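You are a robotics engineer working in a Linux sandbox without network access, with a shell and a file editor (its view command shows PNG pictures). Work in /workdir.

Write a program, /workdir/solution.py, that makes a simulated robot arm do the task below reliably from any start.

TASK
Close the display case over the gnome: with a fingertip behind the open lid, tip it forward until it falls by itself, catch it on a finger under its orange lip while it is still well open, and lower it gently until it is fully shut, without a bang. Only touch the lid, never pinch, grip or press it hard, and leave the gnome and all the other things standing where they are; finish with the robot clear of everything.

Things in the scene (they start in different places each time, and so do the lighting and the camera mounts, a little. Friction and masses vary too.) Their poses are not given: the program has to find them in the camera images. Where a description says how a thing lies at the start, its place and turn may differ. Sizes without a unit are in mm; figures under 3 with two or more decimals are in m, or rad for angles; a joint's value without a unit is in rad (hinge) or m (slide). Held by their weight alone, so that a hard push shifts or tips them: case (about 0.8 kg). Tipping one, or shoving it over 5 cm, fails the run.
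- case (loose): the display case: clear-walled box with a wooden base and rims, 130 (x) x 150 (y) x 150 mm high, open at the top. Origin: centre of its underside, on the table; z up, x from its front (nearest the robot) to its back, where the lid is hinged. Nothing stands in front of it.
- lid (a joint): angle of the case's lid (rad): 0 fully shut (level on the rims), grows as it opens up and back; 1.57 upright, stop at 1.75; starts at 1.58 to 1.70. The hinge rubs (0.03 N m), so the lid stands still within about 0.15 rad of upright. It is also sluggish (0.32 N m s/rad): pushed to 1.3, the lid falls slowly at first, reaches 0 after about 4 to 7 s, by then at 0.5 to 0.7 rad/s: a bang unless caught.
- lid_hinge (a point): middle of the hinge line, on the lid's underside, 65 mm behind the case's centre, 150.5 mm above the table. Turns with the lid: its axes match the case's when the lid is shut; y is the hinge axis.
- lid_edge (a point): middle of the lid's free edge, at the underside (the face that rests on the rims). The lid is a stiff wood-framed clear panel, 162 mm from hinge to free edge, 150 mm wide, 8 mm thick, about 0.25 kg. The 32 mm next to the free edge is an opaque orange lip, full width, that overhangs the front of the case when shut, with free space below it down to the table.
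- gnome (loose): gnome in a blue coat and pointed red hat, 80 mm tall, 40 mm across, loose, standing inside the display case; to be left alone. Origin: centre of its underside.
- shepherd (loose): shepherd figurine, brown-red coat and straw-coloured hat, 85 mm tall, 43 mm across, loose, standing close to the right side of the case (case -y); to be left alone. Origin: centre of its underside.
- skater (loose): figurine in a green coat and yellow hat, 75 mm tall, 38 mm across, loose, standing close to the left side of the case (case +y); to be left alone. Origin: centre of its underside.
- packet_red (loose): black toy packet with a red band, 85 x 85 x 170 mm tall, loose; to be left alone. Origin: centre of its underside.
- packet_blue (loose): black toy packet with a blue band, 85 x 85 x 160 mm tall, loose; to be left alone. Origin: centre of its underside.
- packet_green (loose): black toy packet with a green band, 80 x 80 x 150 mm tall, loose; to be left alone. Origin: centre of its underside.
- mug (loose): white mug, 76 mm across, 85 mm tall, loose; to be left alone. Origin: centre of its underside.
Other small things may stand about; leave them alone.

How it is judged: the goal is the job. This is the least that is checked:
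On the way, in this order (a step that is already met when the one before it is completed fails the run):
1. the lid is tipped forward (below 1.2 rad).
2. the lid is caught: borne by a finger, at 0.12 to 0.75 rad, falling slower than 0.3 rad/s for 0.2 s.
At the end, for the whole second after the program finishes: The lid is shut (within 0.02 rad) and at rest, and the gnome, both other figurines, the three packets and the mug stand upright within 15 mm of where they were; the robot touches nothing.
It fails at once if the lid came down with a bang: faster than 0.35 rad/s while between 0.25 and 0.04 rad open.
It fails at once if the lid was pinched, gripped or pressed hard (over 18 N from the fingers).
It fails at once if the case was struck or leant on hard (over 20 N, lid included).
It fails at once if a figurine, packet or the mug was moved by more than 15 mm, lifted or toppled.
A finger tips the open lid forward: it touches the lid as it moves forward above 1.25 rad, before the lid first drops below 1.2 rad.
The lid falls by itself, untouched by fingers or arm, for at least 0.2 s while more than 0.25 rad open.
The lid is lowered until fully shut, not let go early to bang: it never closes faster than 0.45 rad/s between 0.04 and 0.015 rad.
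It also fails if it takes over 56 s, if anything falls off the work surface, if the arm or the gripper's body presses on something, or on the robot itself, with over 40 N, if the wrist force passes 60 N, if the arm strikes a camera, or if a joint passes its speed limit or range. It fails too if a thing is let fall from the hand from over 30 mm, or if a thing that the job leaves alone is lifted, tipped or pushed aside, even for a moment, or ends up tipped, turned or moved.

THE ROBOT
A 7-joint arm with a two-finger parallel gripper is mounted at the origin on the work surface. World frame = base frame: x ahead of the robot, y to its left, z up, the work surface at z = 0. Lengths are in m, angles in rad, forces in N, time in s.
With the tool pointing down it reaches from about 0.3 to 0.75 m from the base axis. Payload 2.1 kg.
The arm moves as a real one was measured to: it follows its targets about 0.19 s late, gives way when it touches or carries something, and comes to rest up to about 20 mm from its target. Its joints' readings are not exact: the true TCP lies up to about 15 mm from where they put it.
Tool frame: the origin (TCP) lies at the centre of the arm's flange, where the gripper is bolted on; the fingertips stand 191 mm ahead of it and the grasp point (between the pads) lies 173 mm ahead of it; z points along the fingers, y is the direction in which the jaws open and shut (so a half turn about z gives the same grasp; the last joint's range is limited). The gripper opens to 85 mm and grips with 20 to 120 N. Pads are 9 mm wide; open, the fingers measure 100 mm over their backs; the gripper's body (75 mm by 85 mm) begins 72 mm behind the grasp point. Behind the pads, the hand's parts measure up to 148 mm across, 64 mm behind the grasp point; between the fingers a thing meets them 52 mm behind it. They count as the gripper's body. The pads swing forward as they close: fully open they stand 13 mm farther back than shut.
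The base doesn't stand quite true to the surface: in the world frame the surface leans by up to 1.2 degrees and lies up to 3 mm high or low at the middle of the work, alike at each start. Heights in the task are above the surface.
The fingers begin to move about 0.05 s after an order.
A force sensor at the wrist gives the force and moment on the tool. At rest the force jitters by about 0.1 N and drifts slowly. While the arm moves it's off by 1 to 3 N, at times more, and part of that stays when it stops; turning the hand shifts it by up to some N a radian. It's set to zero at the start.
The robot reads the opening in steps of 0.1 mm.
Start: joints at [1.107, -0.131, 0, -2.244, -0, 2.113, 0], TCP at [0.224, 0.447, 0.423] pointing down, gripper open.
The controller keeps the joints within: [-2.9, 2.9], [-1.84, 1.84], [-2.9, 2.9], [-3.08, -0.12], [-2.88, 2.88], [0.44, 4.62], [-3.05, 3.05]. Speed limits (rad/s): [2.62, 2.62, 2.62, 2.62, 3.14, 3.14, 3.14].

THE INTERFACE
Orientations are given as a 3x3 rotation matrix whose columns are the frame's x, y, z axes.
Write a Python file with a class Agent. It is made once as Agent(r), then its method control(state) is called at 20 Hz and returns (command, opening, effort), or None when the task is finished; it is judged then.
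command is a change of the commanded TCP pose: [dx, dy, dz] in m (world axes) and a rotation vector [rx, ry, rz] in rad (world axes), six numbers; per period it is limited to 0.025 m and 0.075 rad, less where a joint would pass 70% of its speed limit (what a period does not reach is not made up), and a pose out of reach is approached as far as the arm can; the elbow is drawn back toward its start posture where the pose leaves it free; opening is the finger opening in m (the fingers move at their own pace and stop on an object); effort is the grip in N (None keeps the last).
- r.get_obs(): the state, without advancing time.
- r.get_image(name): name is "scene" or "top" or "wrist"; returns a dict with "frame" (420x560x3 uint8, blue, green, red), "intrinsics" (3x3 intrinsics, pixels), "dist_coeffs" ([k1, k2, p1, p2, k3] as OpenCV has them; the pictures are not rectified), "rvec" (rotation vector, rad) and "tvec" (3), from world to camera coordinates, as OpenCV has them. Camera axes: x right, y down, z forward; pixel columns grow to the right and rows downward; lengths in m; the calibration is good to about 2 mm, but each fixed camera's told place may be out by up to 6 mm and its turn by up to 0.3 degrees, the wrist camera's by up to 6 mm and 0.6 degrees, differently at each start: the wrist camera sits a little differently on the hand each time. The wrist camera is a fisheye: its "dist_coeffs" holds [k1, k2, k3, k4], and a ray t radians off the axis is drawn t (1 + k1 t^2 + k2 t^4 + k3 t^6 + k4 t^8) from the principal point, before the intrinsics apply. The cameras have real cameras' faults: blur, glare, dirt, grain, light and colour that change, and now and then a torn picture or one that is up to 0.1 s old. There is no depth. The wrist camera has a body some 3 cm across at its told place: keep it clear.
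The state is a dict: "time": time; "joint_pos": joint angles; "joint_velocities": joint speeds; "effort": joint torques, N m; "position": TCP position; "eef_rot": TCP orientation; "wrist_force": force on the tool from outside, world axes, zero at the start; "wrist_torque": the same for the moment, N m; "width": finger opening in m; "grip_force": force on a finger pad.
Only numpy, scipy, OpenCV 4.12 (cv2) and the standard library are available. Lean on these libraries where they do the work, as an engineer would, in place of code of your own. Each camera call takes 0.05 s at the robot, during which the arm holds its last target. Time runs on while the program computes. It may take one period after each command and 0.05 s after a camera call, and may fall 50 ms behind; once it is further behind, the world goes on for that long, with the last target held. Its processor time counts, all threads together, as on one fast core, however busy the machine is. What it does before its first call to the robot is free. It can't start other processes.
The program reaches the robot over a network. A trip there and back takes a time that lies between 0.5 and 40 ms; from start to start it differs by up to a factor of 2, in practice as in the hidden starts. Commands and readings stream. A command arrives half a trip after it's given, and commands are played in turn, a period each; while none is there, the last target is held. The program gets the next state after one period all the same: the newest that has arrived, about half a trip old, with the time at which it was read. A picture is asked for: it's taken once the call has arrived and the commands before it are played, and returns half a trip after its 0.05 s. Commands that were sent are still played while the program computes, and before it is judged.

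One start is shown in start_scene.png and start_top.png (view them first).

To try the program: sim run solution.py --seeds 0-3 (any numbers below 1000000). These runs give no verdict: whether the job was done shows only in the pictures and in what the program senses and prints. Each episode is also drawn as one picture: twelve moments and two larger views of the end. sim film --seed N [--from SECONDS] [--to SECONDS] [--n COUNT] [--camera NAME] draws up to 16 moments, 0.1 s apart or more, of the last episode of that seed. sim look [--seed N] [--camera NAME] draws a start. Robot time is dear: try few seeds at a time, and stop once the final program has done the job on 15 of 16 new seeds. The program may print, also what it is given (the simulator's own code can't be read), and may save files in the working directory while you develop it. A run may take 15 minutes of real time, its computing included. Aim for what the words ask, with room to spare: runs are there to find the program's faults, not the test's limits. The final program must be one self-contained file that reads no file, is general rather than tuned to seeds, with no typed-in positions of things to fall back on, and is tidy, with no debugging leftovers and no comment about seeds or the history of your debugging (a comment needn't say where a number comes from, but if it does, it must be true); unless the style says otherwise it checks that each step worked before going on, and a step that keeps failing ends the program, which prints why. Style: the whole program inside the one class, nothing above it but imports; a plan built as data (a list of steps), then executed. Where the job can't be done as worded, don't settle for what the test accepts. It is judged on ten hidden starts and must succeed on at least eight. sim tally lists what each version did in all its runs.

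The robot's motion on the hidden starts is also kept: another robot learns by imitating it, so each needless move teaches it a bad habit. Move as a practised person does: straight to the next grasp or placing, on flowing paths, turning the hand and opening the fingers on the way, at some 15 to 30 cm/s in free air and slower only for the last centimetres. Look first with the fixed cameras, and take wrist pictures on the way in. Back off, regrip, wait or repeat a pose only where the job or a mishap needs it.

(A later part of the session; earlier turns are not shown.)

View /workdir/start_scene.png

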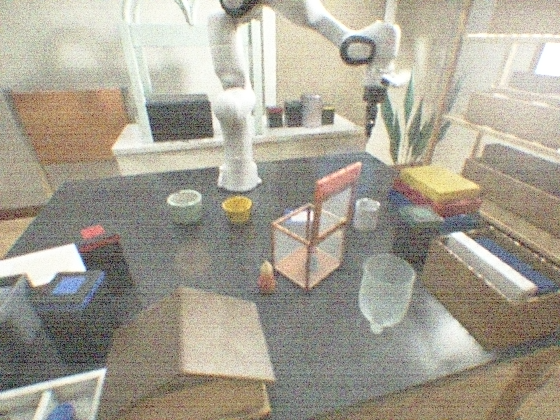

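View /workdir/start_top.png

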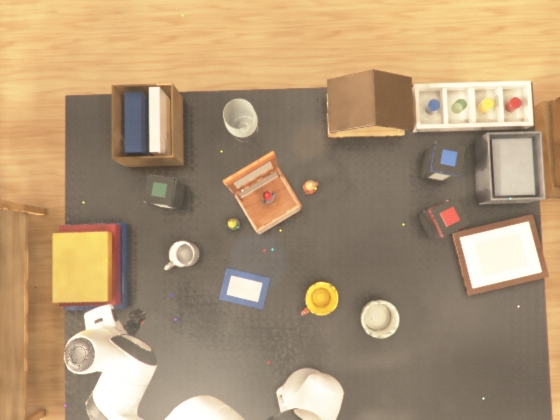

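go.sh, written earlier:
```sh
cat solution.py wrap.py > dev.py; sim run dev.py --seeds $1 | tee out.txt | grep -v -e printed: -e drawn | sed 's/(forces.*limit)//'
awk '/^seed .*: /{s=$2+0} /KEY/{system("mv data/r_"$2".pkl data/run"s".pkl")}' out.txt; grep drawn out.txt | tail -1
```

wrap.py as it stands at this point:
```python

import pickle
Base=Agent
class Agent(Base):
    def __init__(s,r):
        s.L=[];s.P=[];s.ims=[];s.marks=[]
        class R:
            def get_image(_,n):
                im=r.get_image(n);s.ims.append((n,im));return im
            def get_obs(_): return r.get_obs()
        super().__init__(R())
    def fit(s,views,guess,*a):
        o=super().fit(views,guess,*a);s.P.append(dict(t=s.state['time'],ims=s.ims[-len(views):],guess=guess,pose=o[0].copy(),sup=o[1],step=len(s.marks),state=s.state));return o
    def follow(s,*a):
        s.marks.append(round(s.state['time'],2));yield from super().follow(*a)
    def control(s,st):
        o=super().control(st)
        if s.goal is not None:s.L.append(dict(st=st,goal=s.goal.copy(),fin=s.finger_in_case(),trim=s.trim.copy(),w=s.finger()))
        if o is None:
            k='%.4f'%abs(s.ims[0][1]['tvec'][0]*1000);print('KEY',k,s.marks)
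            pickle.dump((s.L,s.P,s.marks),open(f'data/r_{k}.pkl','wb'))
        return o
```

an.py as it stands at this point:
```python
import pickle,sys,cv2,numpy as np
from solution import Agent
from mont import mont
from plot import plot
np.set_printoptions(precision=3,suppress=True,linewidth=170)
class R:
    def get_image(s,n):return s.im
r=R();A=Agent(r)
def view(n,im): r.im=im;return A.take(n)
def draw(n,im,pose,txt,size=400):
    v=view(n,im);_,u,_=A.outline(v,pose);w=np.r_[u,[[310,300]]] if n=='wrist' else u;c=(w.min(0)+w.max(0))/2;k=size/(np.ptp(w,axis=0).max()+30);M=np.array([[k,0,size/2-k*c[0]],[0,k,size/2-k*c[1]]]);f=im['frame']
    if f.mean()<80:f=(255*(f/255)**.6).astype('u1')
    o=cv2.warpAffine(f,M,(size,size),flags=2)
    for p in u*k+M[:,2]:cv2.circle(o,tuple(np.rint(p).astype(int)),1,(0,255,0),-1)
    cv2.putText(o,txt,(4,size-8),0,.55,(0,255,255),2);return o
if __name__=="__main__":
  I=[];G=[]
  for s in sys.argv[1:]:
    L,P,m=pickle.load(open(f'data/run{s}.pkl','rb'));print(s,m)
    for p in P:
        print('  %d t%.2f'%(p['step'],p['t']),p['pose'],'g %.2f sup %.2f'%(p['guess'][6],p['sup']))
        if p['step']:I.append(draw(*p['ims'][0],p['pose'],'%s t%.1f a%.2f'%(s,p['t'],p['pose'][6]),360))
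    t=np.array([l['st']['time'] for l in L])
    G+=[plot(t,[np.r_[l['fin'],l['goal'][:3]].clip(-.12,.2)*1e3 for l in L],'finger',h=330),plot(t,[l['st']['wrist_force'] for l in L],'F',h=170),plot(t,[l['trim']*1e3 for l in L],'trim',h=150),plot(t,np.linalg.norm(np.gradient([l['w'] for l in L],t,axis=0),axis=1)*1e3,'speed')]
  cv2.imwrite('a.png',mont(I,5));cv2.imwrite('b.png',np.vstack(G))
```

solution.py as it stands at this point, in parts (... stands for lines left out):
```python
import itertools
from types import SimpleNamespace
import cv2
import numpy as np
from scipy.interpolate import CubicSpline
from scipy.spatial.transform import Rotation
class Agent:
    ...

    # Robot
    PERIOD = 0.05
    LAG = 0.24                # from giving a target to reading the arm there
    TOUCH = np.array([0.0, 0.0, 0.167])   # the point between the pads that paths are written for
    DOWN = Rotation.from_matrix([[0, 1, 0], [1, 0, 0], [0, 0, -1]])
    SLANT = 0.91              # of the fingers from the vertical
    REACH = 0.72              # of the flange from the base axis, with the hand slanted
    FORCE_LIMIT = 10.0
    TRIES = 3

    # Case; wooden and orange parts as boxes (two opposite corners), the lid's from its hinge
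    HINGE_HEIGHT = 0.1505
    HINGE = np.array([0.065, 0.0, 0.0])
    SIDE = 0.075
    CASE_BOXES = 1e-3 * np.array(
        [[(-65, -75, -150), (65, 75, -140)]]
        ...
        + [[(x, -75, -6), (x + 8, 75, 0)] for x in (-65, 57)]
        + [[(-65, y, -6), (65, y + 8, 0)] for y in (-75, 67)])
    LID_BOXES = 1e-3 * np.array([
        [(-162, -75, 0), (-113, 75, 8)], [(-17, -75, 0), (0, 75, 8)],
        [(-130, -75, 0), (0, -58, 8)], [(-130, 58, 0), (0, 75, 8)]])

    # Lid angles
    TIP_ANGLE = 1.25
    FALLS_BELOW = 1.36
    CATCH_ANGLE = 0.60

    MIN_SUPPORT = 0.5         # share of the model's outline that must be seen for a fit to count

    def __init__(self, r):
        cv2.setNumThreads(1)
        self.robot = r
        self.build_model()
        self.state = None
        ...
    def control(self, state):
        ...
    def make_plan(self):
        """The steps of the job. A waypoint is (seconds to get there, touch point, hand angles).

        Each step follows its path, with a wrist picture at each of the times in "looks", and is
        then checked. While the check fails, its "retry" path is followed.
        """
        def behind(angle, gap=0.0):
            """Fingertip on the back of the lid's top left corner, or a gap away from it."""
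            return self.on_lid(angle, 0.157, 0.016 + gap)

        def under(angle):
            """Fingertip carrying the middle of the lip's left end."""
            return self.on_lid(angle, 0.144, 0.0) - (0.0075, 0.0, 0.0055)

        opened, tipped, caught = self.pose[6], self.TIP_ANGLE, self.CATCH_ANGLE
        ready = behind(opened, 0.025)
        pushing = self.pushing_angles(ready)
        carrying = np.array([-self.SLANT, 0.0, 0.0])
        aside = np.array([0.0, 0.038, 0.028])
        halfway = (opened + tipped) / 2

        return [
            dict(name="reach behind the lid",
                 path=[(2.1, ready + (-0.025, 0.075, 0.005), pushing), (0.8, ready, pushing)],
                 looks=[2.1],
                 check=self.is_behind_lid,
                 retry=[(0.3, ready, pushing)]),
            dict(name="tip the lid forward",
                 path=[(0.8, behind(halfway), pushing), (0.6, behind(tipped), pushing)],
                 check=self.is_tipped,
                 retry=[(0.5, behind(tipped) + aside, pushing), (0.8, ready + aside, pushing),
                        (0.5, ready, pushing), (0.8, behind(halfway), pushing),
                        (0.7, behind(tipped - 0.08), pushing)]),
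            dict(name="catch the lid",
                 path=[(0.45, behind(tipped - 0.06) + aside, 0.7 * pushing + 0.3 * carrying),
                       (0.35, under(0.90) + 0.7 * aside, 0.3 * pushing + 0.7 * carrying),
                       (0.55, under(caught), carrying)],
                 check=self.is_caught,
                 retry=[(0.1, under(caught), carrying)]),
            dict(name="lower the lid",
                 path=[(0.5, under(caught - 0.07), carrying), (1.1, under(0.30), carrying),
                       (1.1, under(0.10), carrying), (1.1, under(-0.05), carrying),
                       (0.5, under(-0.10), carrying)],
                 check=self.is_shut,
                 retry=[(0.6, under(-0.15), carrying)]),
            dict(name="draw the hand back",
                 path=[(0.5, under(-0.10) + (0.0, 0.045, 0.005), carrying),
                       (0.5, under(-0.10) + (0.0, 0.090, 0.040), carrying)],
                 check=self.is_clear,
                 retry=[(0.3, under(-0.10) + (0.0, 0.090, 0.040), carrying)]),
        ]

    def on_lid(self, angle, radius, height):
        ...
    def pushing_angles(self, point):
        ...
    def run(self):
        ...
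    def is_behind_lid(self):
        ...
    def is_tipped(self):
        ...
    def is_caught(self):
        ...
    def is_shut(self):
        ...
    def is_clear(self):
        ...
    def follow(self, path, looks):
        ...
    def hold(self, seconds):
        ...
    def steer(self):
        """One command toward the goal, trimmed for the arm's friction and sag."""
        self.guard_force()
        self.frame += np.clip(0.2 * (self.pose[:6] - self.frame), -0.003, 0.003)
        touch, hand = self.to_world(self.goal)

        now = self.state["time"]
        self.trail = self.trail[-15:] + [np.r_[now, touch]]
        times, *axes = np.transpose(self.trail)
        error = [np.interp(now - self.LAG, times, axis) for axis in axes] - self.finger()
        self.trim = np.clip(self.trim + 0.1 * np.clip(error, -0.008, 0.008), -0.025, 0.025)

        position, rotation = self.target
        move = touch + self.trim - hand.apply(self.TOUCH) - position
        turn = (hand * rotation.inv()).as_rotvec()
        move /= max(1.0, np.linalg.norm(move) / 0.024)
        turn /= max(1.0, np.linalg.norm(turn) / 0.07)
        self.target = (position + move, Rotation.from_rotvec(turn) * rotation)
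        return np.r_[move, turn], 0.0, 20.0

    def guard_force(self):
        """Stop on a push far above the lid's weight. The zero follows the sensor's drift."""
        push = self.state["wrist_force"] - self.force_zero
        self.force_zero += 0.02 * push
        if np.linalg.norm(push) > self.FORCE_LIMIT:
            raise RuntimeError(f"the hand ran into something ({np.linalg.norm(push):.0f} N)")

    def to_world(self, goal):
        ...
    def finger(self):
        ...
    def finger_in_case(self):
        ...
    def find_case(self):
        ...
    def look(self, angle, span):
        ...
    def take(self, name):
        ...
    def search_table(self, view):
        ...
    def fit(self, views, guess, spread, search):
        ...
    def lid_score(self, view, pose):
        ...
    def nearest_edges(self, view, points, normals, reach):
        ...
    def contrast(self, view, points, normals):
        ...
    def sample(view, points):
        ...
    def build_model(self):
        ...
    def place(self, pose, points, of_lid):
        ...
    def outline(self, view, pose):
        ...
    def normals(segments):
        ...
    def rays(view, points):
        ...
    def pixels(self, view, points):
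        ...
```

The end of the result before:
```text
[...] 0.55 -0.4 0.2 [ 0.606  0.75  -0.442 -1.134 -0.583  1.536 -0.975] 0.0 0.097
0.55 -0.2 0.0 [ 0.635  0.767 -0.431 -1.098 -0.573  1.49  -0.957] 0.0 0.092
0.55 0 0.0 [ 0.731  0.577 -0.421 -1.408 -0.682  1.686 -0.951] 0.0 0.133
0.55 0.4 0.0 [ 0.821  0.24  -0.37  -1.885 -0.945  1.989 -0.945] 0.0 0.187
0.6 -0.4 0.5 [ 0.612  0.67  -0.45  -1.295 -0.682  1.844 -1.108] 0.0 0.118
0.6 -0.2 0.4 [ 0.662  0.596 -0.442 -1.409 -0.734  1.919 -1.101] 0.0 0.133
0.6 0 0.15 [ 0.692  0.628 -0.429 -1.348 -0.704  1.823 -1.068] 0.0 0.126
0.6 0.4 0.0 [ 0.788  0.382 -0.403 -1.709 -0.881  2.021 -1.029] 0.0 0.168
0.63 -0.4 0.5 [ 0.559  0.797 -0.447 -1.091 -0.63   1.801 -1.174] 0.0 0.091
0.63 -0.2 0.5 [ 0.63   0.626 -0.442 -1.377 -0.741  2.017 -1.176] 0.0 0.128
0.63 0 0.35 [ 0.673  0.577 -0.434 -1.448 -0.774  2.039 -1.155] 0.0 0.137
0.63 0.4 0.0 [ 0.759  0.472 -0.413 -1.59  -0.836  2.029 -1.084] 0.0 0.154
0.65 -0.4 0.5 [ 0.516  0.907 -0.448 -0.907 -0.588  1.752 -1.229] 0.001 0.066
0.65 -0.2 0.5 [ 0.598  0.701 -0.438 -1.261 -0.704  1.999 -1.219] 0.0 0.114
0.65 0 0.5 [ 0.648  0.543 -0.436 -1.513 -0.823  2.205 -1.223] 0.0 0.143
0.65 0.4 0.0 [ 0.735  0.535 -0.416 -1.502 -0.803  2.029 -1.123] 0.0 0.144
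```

```bash
cd /workdir; sed -i 's/REACH = 0.72 /REACH = 0.75 /' solution.py; bash go.sh 0-1; python3 an.py 0 1
```

View /workdir/a.png

View /workdir/b.png

```text
seed 0: ran (14.31 s)
  peaks : {'wrist_N': 2.26, 'joint_speed': 0.35}
    KEY 7.1888 [0.0, 3.26, 4.85, 7.17, 11.62]
seed 1: ran (14.83 s)
  peaks : {'wrist_N': 2.29, 'joint_speed': 0.3}
    KEY 30.6171 [0.0, 3.23, 4.8, 7.75, 12.18]
2 run
seed 1 drawn, picture: /workdir/pics/film_17_1.png
0 [0.0, 3.26, 4.85, 7.17, 11.62]
  0 t0.00 [ 0.526 -0.028  0.153 -0.006 -0.027 -0.287  1.652] g 1.64 sup 0.81
  1 t2.27 [ 0.539 -0.035  0.16   0.004 -0.048 -0.29   1.651] g 1.65 sup 0.64
  1 t3.26 [ 0.536 -0.038  0.154  0.    -0.058 -0.301  1.637] g 1.64 sup 0.83
  2 t4.85 [ 0.536 -0.034  0.161  0.006 -0.067 -0.262  1.202] g 1.19 sup 0.80
  3 t6.39 [ 0.535 -0.029  0.16  -0.008 -0.038 -0.235  0.811] g 0.80 sup 0.61
  3 t6.59 [ 0.534 -0.03   0.16  -0.015 -0.038 -0.232  0.737] g 0.74 sup 0.77
  3 t6.79 [ 0.534 -0.028  0.162 -0.011 -0.037 -0.235  0.656] g 0.65 sup 0.79
  3 t6.98 [ 0.534 -0.028  0.162 -0.007 -0.033 -0.236  0.598] g 0.62 sup 0.78
  3 t7.17 [ 0.534 -0.028  0.162 -0.007 -0.032 -0.236  0.583] g 0.59 sup 0.83
  4 t11.62 [ 0.532 -0.027  0.163 -0.    -0.011 -0.232 -0.031] g -0.02 sup 0.69
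1 [0.0, 3.23, 4.8, 7.75, 12.18]
  0 t0.00 [ 0.633  0.027  0.154 -0.016 -0.01   0.215  1.587] g 1.64 sup 0.86
  1 t2.24 [ 0.64   0.024  0.165 -0.019 -0.041  0.23   1.601] g 1.59 sup 0.93
  1 t3.23 [ 0.638  0.023  0.162 -0.027 -0.038  0.223  1.589] g 1.56 sup 0.85
  2 t4.80 [ 0.636  0.024  0.162 -0.025 -0.043  0.251  1.245] g 1.22 sup 0.78
  3 t6.33 [ 0.634  0.027  0.16  -0.018 -0.028  0.263  0.993] g 0.98 sup 0.79
  3 t6.50 [ 0.634  0.028  0.162 -0.02  -0.024  0.263  0.944] g 0.95 sup 0.80
  3 t6.67 [ 0.634  0.028  0.161 -0.019 -0.026  0.264  0.901] g 0.89 sup 0.77
  3 t6.86 [ 0.634  0.028  0.162 -0.019 -0.028  0.267  0.849] g 0.86 sup 0.71
  3 t7.04 [ 0.634  0.027  0.162 -0.023 -0.023  0.267  0.785] g 0.80 sup 0.62
  3 t7.22 [ 0.637  0.026  0.159 -0.013 -0.018  0.27   0.694] g 0.71 sup 0.64
  3 t7.40 [ 0.636  0.026  0.16  -0.008 -0.014  0.274  0.624] g 0.65 sup 0.82
  3 t7.58 [ 0.636  0.026  0.161 -0.011 -0.013  0.27   0.598] g 0.62 sup 0.77
  3 t7.75 [ 0.636  0.026  0.161 -0.013 -0.013  0.267  0.6  ] g 0.62 sup 0.76
  4 t12.18 [ 0.636  0.026  0.161 -0.004 -0.015  0.251 -0.007] g -0.02 sup 0.72
```

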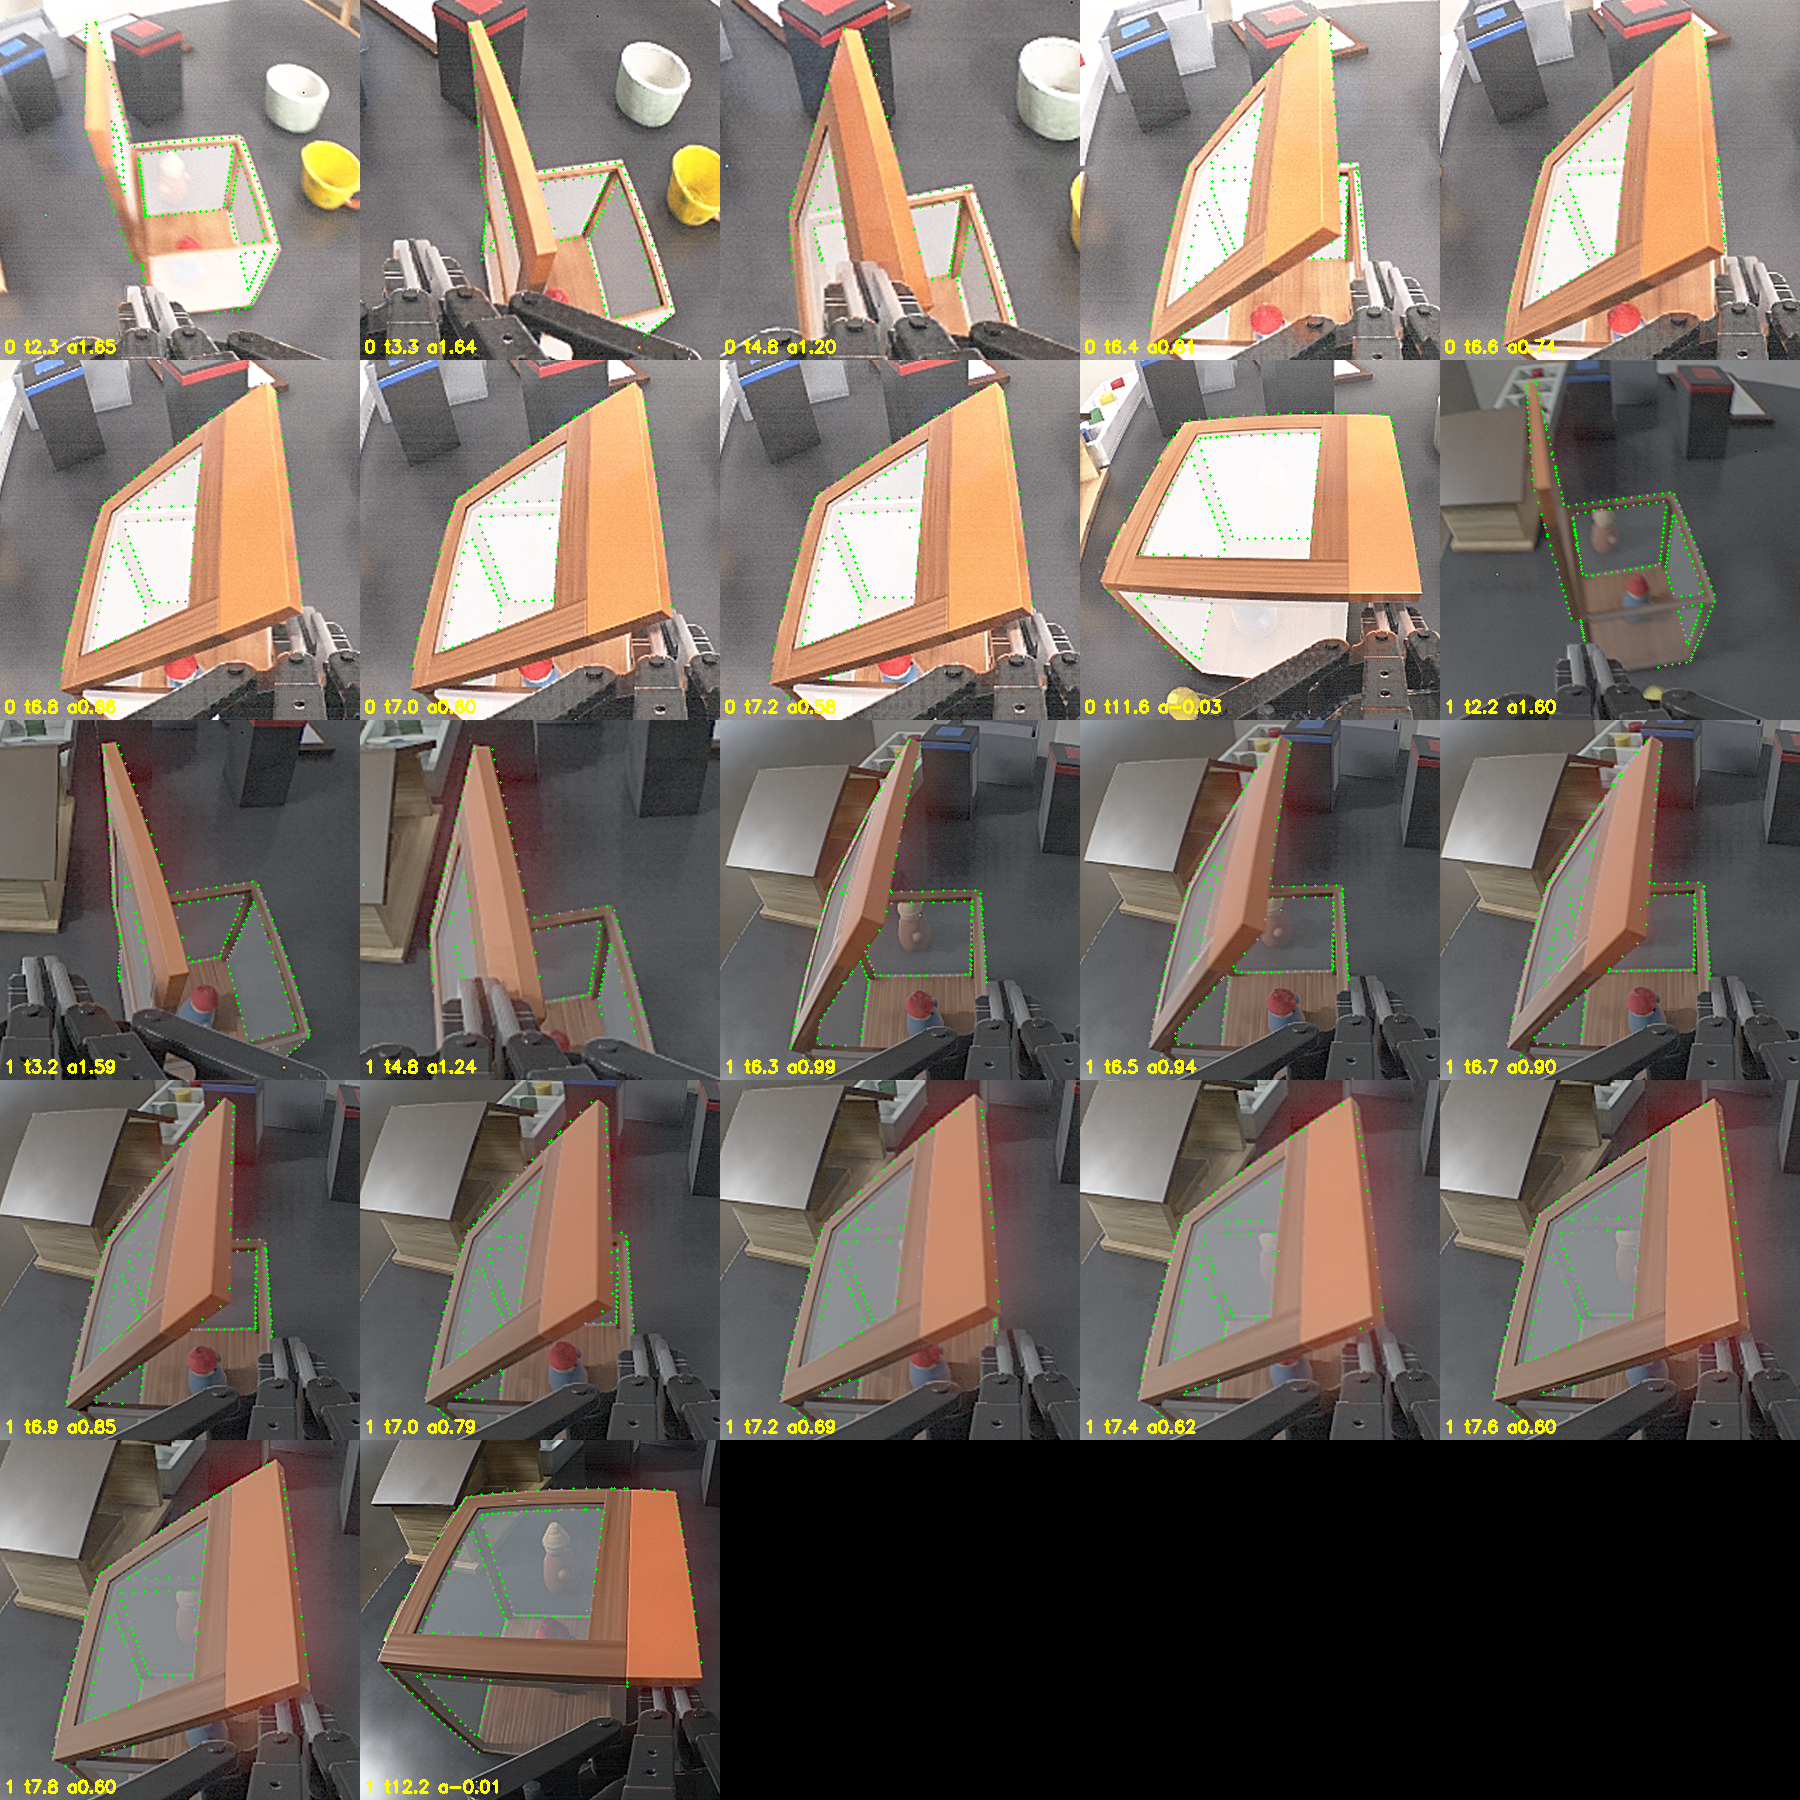

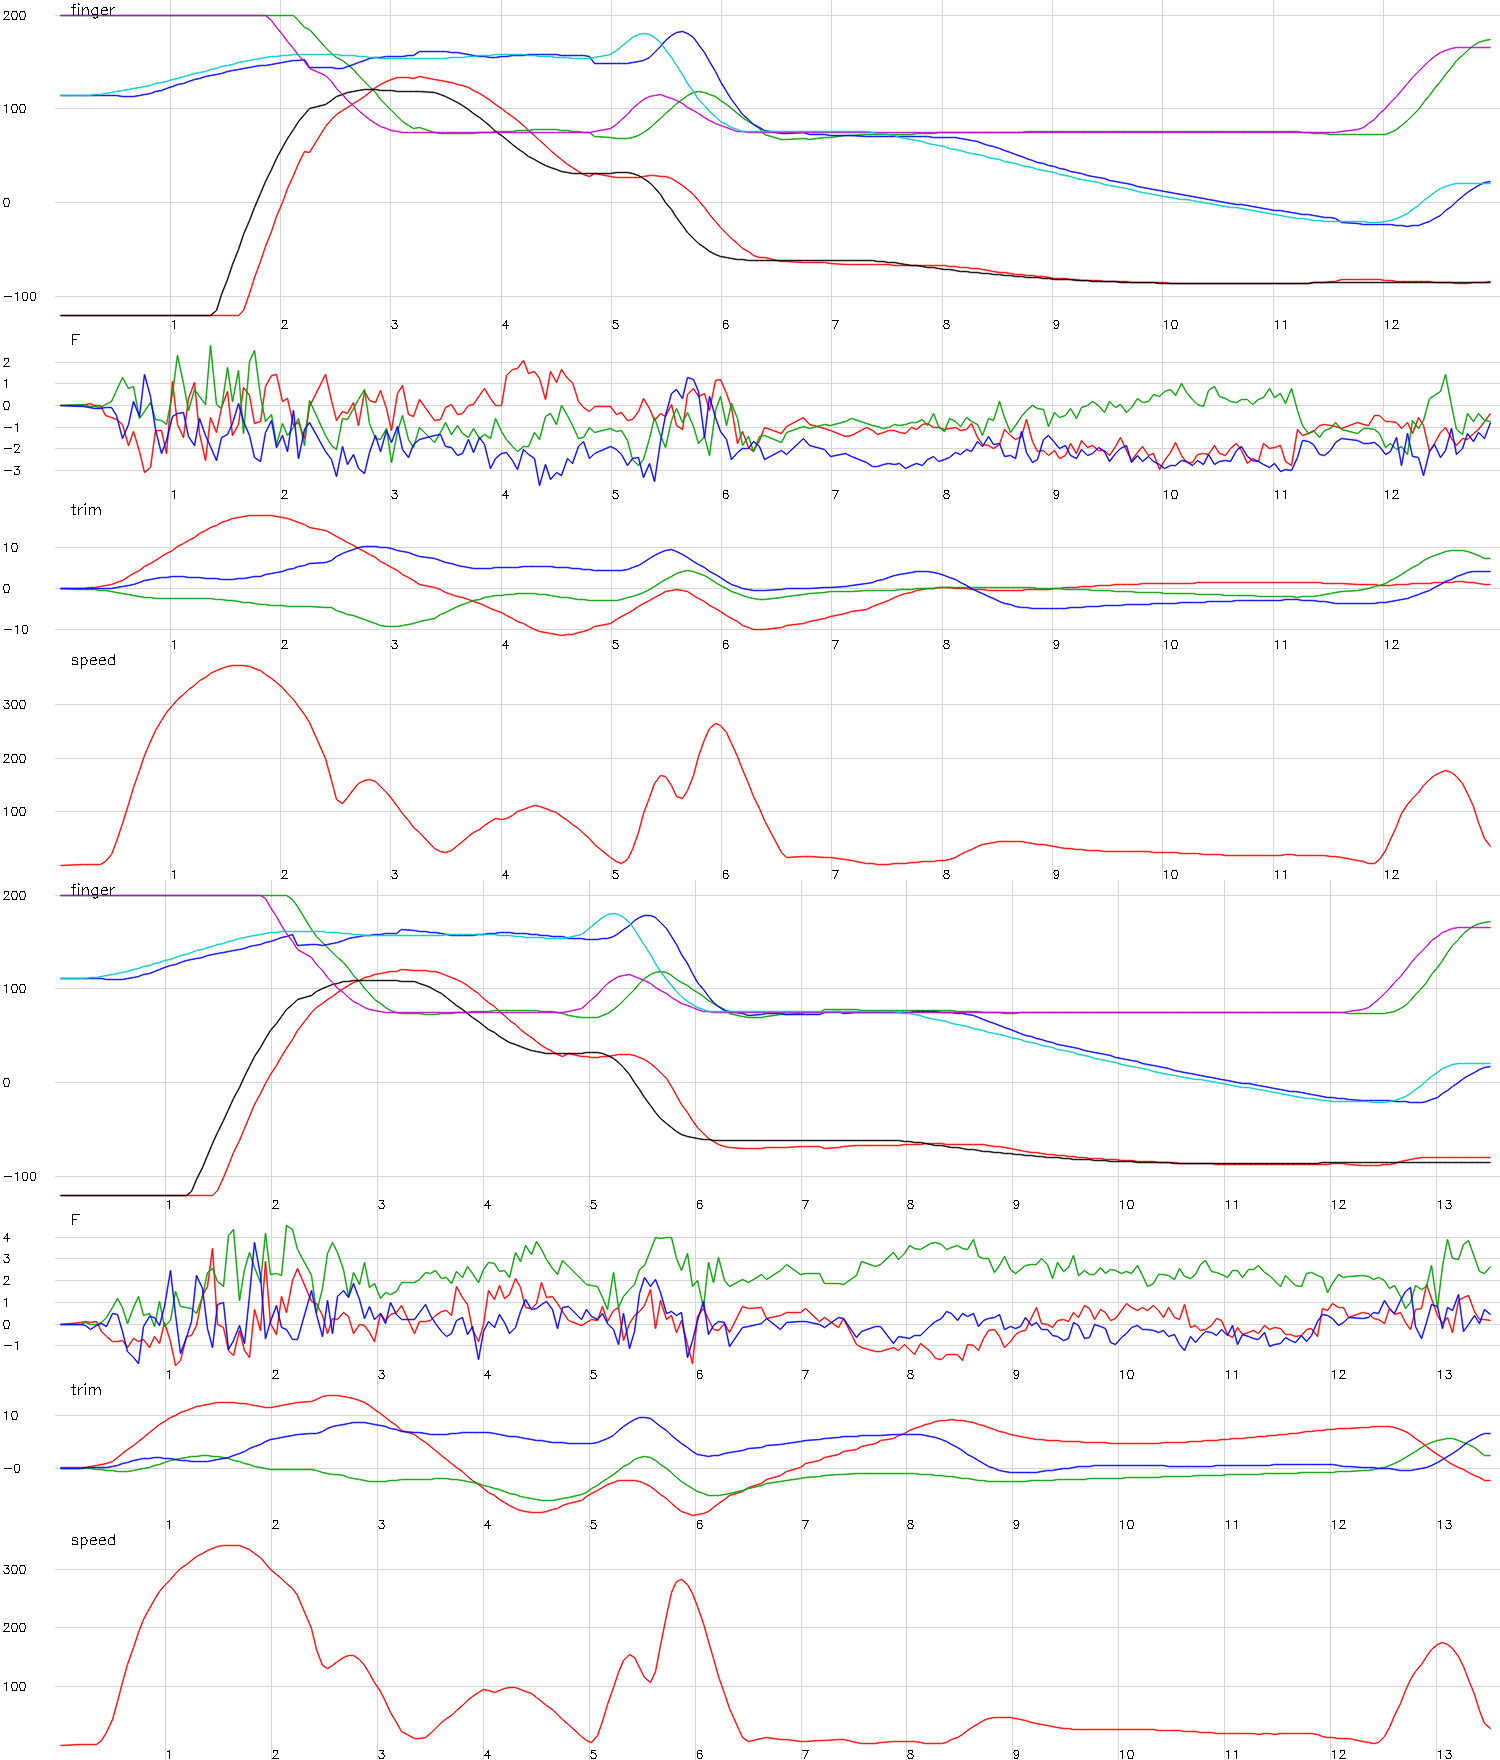

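```bash
cd /workdir; python3 - <<'E'
s=open('solution.py').read()
def rep(a,b):
    global s
    assert s.count(a)==1,a
    s=s.replace(a,b)
rep("TIP_ANGLE = 1.25","TIP_ANGLE = 1.28")
rep("FALLS_BELOW = 1.36","FALLS_BELOW = 1.35")
rep('''        halfway = (opened + tipped) / 2
''','''        beside = ready + (-0.025, 0.075, 0.005)
        travel = round(np.linalg.norm(beside - self.goal[:3]) / self.TRAVEL_SPEED, 1)

        def push(angle):
            """An even, slow push: the sluggish hinge would hand a quick one on to the case."""
            angles = np.linspace(opened + 0.04, angle + 0.04, 4)
            seconds = (angles[0] - angles[1]) / self.PUSH_RATE
            return ([(0.5, behind(angles[0]), pushing)]
                    + [(seconds, behind(a), pushing) for a in angles[1:]]
                    + [(0.25, behind(angle), pushing)])
''')
rep('''[(2.1, ready + (-0.025, 0.075, 0.005), pushing), (0.8, ready, pushing)],
                 looks=[2.1]''','''[(travel, beside, pushing), (0.8, ready, pushing)],
                 looks=[travel]''')
rep("[(0.8, behind(halfway), pushing), (0.6, behind(tipped), pushing)]","push(tipped)")
rep('''(0.5, ready, pushing), (0.8, behind(halfway), pushing),
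                        (0.7, behind(tipped - 0.08), pushing)]''','''(0.6, ready, pushing)] + push(tipped - 0.08)''')
rep("ready = behind(opened, 0.025)","ready = behind(opened, 0.03)")
rep("    FORCE_LIMIT","    TRAVEL_SPEED = 0.22       # mean, in free air\n    FORCE_LIMIT")
rep("    CATCH_ANGLE = 0.60\n","    CATCH_ANGLE = 0.60\n    PUSH_RATE = 0.27          # rad/s\n")
rep('''        self.trim = np.clip(self.trim + 0.1 * np.clip(error, -0.008, 0.008), -0.025, 0.025)
''','''        if np.linalg.norm(touch - self.finger()) < 0.025:
            self.trim = np.clip(self.trim + 0.06 * np.clip(error, -0.008, 0.008), -0.025, 0.025)
        else:
            self.trim *= 0.8  # on a fast move the trim would only wind up and overshoot
''')
rep('''(0.5, under(caught - 0.07), carrying), (1.1, under(0.30), carrying),
                       (1.1, under(0.10), carrying)''','''(0.5, under(caught - 0.07), carrying), (1.2, under(0.30), carrying),
                       (1.2, under(0.10), carrying)''')
open('solution.py','w').write(s)
s=open('wrap.py').read()
rep("        if o is None:\n","""        if o is None:
            p0=s.P[0];g=p0['pose'].copy();g[6]=0;vs=[s.take('top'),s.take('scene')]
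            e,su=Base.fit(s,vs,g,[.02,.02,.001,.001,.001,.1,.05],5);print('END',np.round(e-g,3),round(su,2));s.P[0]['end']=s.ims[-2:]
""")
open('wrap.py','w').write(s)
E
cat > summ.py <<'E'
from an import *
I=[]
for s in sys.argv[1:]:
    L,P,m=pickle.load(open(f'data/run{s}.pkl','rb'));n=len(m)
    t=np.array([l['st']['time'] for l in L]);w=np.array([l['w'] for l in L]);f=np.array([l['fin'] for l in L]);vz=-np.gradient(w[:,2],t)/.144
    by=lambda k:[p for p in P if p['step']==k]
    try:
      lo=(t>m[-2])&(t<m[-1]);z=lo&(f[:,2]<.04);b=(t>m[-2])&(f[:,2]<.012)&(f[:,1]<.1);c=by(n-2);ic=np.searchsorted(t,m[-2])
      print(s,'n',n,'T%.1f'%t[-1],'r%.2f dy%+.2f'%(np.hypot(*P[0]['pose'][:2]),P[0]['pose'][5]-np.arctan2(P[0]['pose'][1],P[0]['pose'][0])),'tip %.2f arrive %.2f wait %.1f caught %.2f shut %+.3f'%(by(2)[-1]['pose'][6],c[0]['pose'][6],c[-1]['t']-c[0]['t'],c[-1]['pose'][6],P[-1]['pose'][6]),'rate %.2f/%.2f'%(vz[lo].max(),vz[z].max()),'cerr',((f[ic]-L[ic]['goal'][:3])*1e3).round(),'xlow %.0f..%.0f'%(f[b,0].min()*1e3,f[b,0].max()*1e3),'sup',np.array([min(p['sup'] for p in by(k)) for k in range(n) if by(k)]).round(2))
    except Exception as e: print(s,'BAD',m);c=P
    I+=[draw(*p['ims'][0],p['pose'],'%s a%.2f'%(s,p['pose'][6]),300) for p in((by(2) or P)[-1],(c or P)[-1],P[-1])]
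    for k,(nm,im) in enumerate([P[0]['ims'][1],P[0]['end'][1],P[0]['end'][0]]):
        u=A.pixels(view(nm,im),P[0]['pose'][None,:3]-[0,0,.03])[0];kk=2;I.append(cv2.warpAffine(im['frame'],np.array([[kk,0,130-kk*u[0]],[0,kk,150-kk*u[1]]]),(300,300),flags=2))
cv2.imwrite('c.png',mont(I,6))
E
bash go.sh 0-4; python3 an.py 0 4; python3 summ.py 0 1 2 3 4
```

View /workdir/c.png

View /workdir/b.png

```text
seed 0: ran (15.92 s)
  peaks : {'wrist_N': 1.98, 'joint_speed': 0.27}
    END [ 0.005 -0.003  0.    -0.     0.    -0.005  0.064] 0.84
    KEY 7.1888 [0.0, 3.76, 6.1, 8.43, 13.07]
seed 1: ran (16.15 s)
  peaks : {'wrist_N': 1.94, 'joint_speed': 0.26}
    END [-0.     0.001  0.     0.     0.     0.015  0.034] 0.88
    KEY 30.6171 [0.0, 3.52, 5.6, 8.72, 13.36]
seed 2: ran (16.4 s)
  peaks : {'wrist_N': 1.92, 'joint_speed': 0.44}
    END [ 0.004  0.001  0.    -0.     0.    -0.002  0.018] 0.83
    KEY 6.5658 [0.0, 3.66, 6.0, 8.92, 13.56]
seed 3: ran (16.36 s)
  peaks : {'wrist_N': 2.41, 'joint_speed': 0.23}
    END [ 0.005 -0.002  0.    -0.     0.     0.002  0.045] 0.8
    KEY 16.6642 [0.0, 3.52, 5.79, 8.93, 13.56]
seed 4: ran (16.42 s)
  peaks : {'wrist_N': 3.82, 'joint_speed': 0.47}
    END [ 0.001 -0.003  0.     0.     0.     0.006  0.04 ] 0.68
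    KEY 17.7627 [0.0, 4.01, 6.23, 9.02, 13.64]
5 run
seed 4 drawn, picture: /workdir/pics/film_22_4.png
0 [0.0, 3.76, 6.1, 8.43, 13.07]
  0 t0.00 [ 0.526 -0.028  0.153 -0.006 -0.027 -0.287  1.652] g 1.64 sup 0.81
  1 t2.77 [ 0.538 -0.035  0.16  -0.001 -0.06  -0.299  1.663] g 1.65 sup 0.78
  1 t3.76 [ 0.535 -0.038  0.152 -0.008 -0.059 -0.302  1.695] g 1.68 sup 0.72
  2 t6.10 [ 0.539 -0.033  0.161 -0.007 -0.07  -0.307  1.216] g 1.24 sup 0.85
  3 t7.64 [ 0.537 -0.029  0.161 -0.012 -0.057 -0.295  0.852] g 0.83 sup 0.86
  3 t7.84 [ 0.537 -0.029  0.161 -0.013 -0.057 -0.296  0.777] g 0.77 sup 0.83
  3 t8.04 [ 0.537 -0.029  0.162 -0.011 -0.051 -0.296  0.698] g 0.71 sup 0.83
  3 t8.23 [ 0.537 -0.029  0.162 -0.007 -0.047 -0.297  0.609] g 0.65 sup 0.80
  3 t8.43 [ 0.537 -0.03   0.162 -0.007 -0.04  -0.295  0.585] g 0.59 sup 0.76
  4 t13.07 [ 0.535 -0.028  0.163 -0.004 -0.016 -0.271 -0.023] g 0.01 sup 0.68
4 [0.0, 4.01, 6.23, 9.02, 13.64]
  0 t0.00 [ 0.554 -0.072  0.157 -0.001 -0.021 -0.479  1.636] g 1.64 sup 0.76
  1 t3.03 [ 0.559 -0.083  0.163 -0.005 -0.049 -0.472  1.647] g 1.64 sup 0.91
  1 t4.01 [ 0.559 -0.083  0.162 -0.018 -0.044 -0.462  1.639] g 1.64 sup 0.88
  2 t6.23 [ 0.56  -0.082  0.163 -0.015 -0.051 -0.463  1.248] g 1.27 sup 0.93
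  3 t7.77 [ 0.562 -0.085  0.157 -0.007 -0.031 -0.457  0.967] g 0.98 sup 0.86
  3 t7.94 [ 0.562 -0.085  0.157 -0.001 -0.029 -0.449  0.902] g 0.92 sup 0.78
  3 t8.12 [ 0.562 -0.084  0.158  0.001 -0.027 -0.445  0.848] g 0.86 sup 0.72
  3 t8.30 [ 0.561 -0.082  0.161 -0.002 -0.029 -0.45   0.795] g 0.80 sup 0.66
  3 t8.48 [ 0.56  -0.081  0.162 -0.007 -0.032 -0.456  0.735] g 0.74 sup 0.75
  3 t8.66 [ 0.56  -0.08   0.162 -0.005 -0.034 -0.458  0.671] g 0.68 sup 0.88
  3 t8.83 [ 0.56  -0.081  0.162 -0.004 -0.034 -0.459  0.607] g 0.62 sup 0.90
  3 t9.02 [ 0.56  -0.081  0.162 -0.004 -0.035 -0.459  0.6  ] g 0.62 sup 0.90
  4 t13.64 [ 0.559 -0.08   0.163  0.007 -0.02  -0.456 -0.022] g -0.02 sup 0.73
0 n 5 T14.4 r0.53 dy-0.23 tip 1.22 arrive 0.85 wait 0.8 caught 0.59 shut -0.023 rate 0.19/0.19 cerr [ 0.  1. -4.] xlow -89..-82 sup [0.81 0.72 0.85 0.76 0.68]
1 n 5 T14.7 r0.63 dy+0.17 tip 1.27 arrive 1.05 wait 1.6 caught 0.60 shut -0.005 rate 0.20/0.20 cerr [-2.  2. -4.] xlow -89..-80 sup [0.86 0.85 0.79 0.67 0.74]
2 n 5 T14.9 r0.58 dy-0.16 tip 1.25 arrive 0.99 wait 1.4 caught 0.57 shut +0.000 rate 0.20/0.19 cerr [-4. -1. -3.] xlow -87..-83 sup [0.86 0.95 0.94 0.76 0.84]
3 n 5 T14.9 r0.59 dy+0.26 tip 1.29 arrive 1.06 wait 1.6 caught 0.60 shut +0.002 rate 0.20/0.20 cerr [-2.  1. -4.] xlow -88..-81 sup [0.81 0.94 0.93 0.86 0.77]
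4 n 5 T15.0 r0.56 dy-0.35 tip 1.25 arrive 0.97 wait 1.2 caught 0.60 shut -0.022 rate 0.25/0.20 cerr [-14.  -8.  -6.] xlow -90..-83 sup [0.76 0.88 0.93 0.66 0.73]
```

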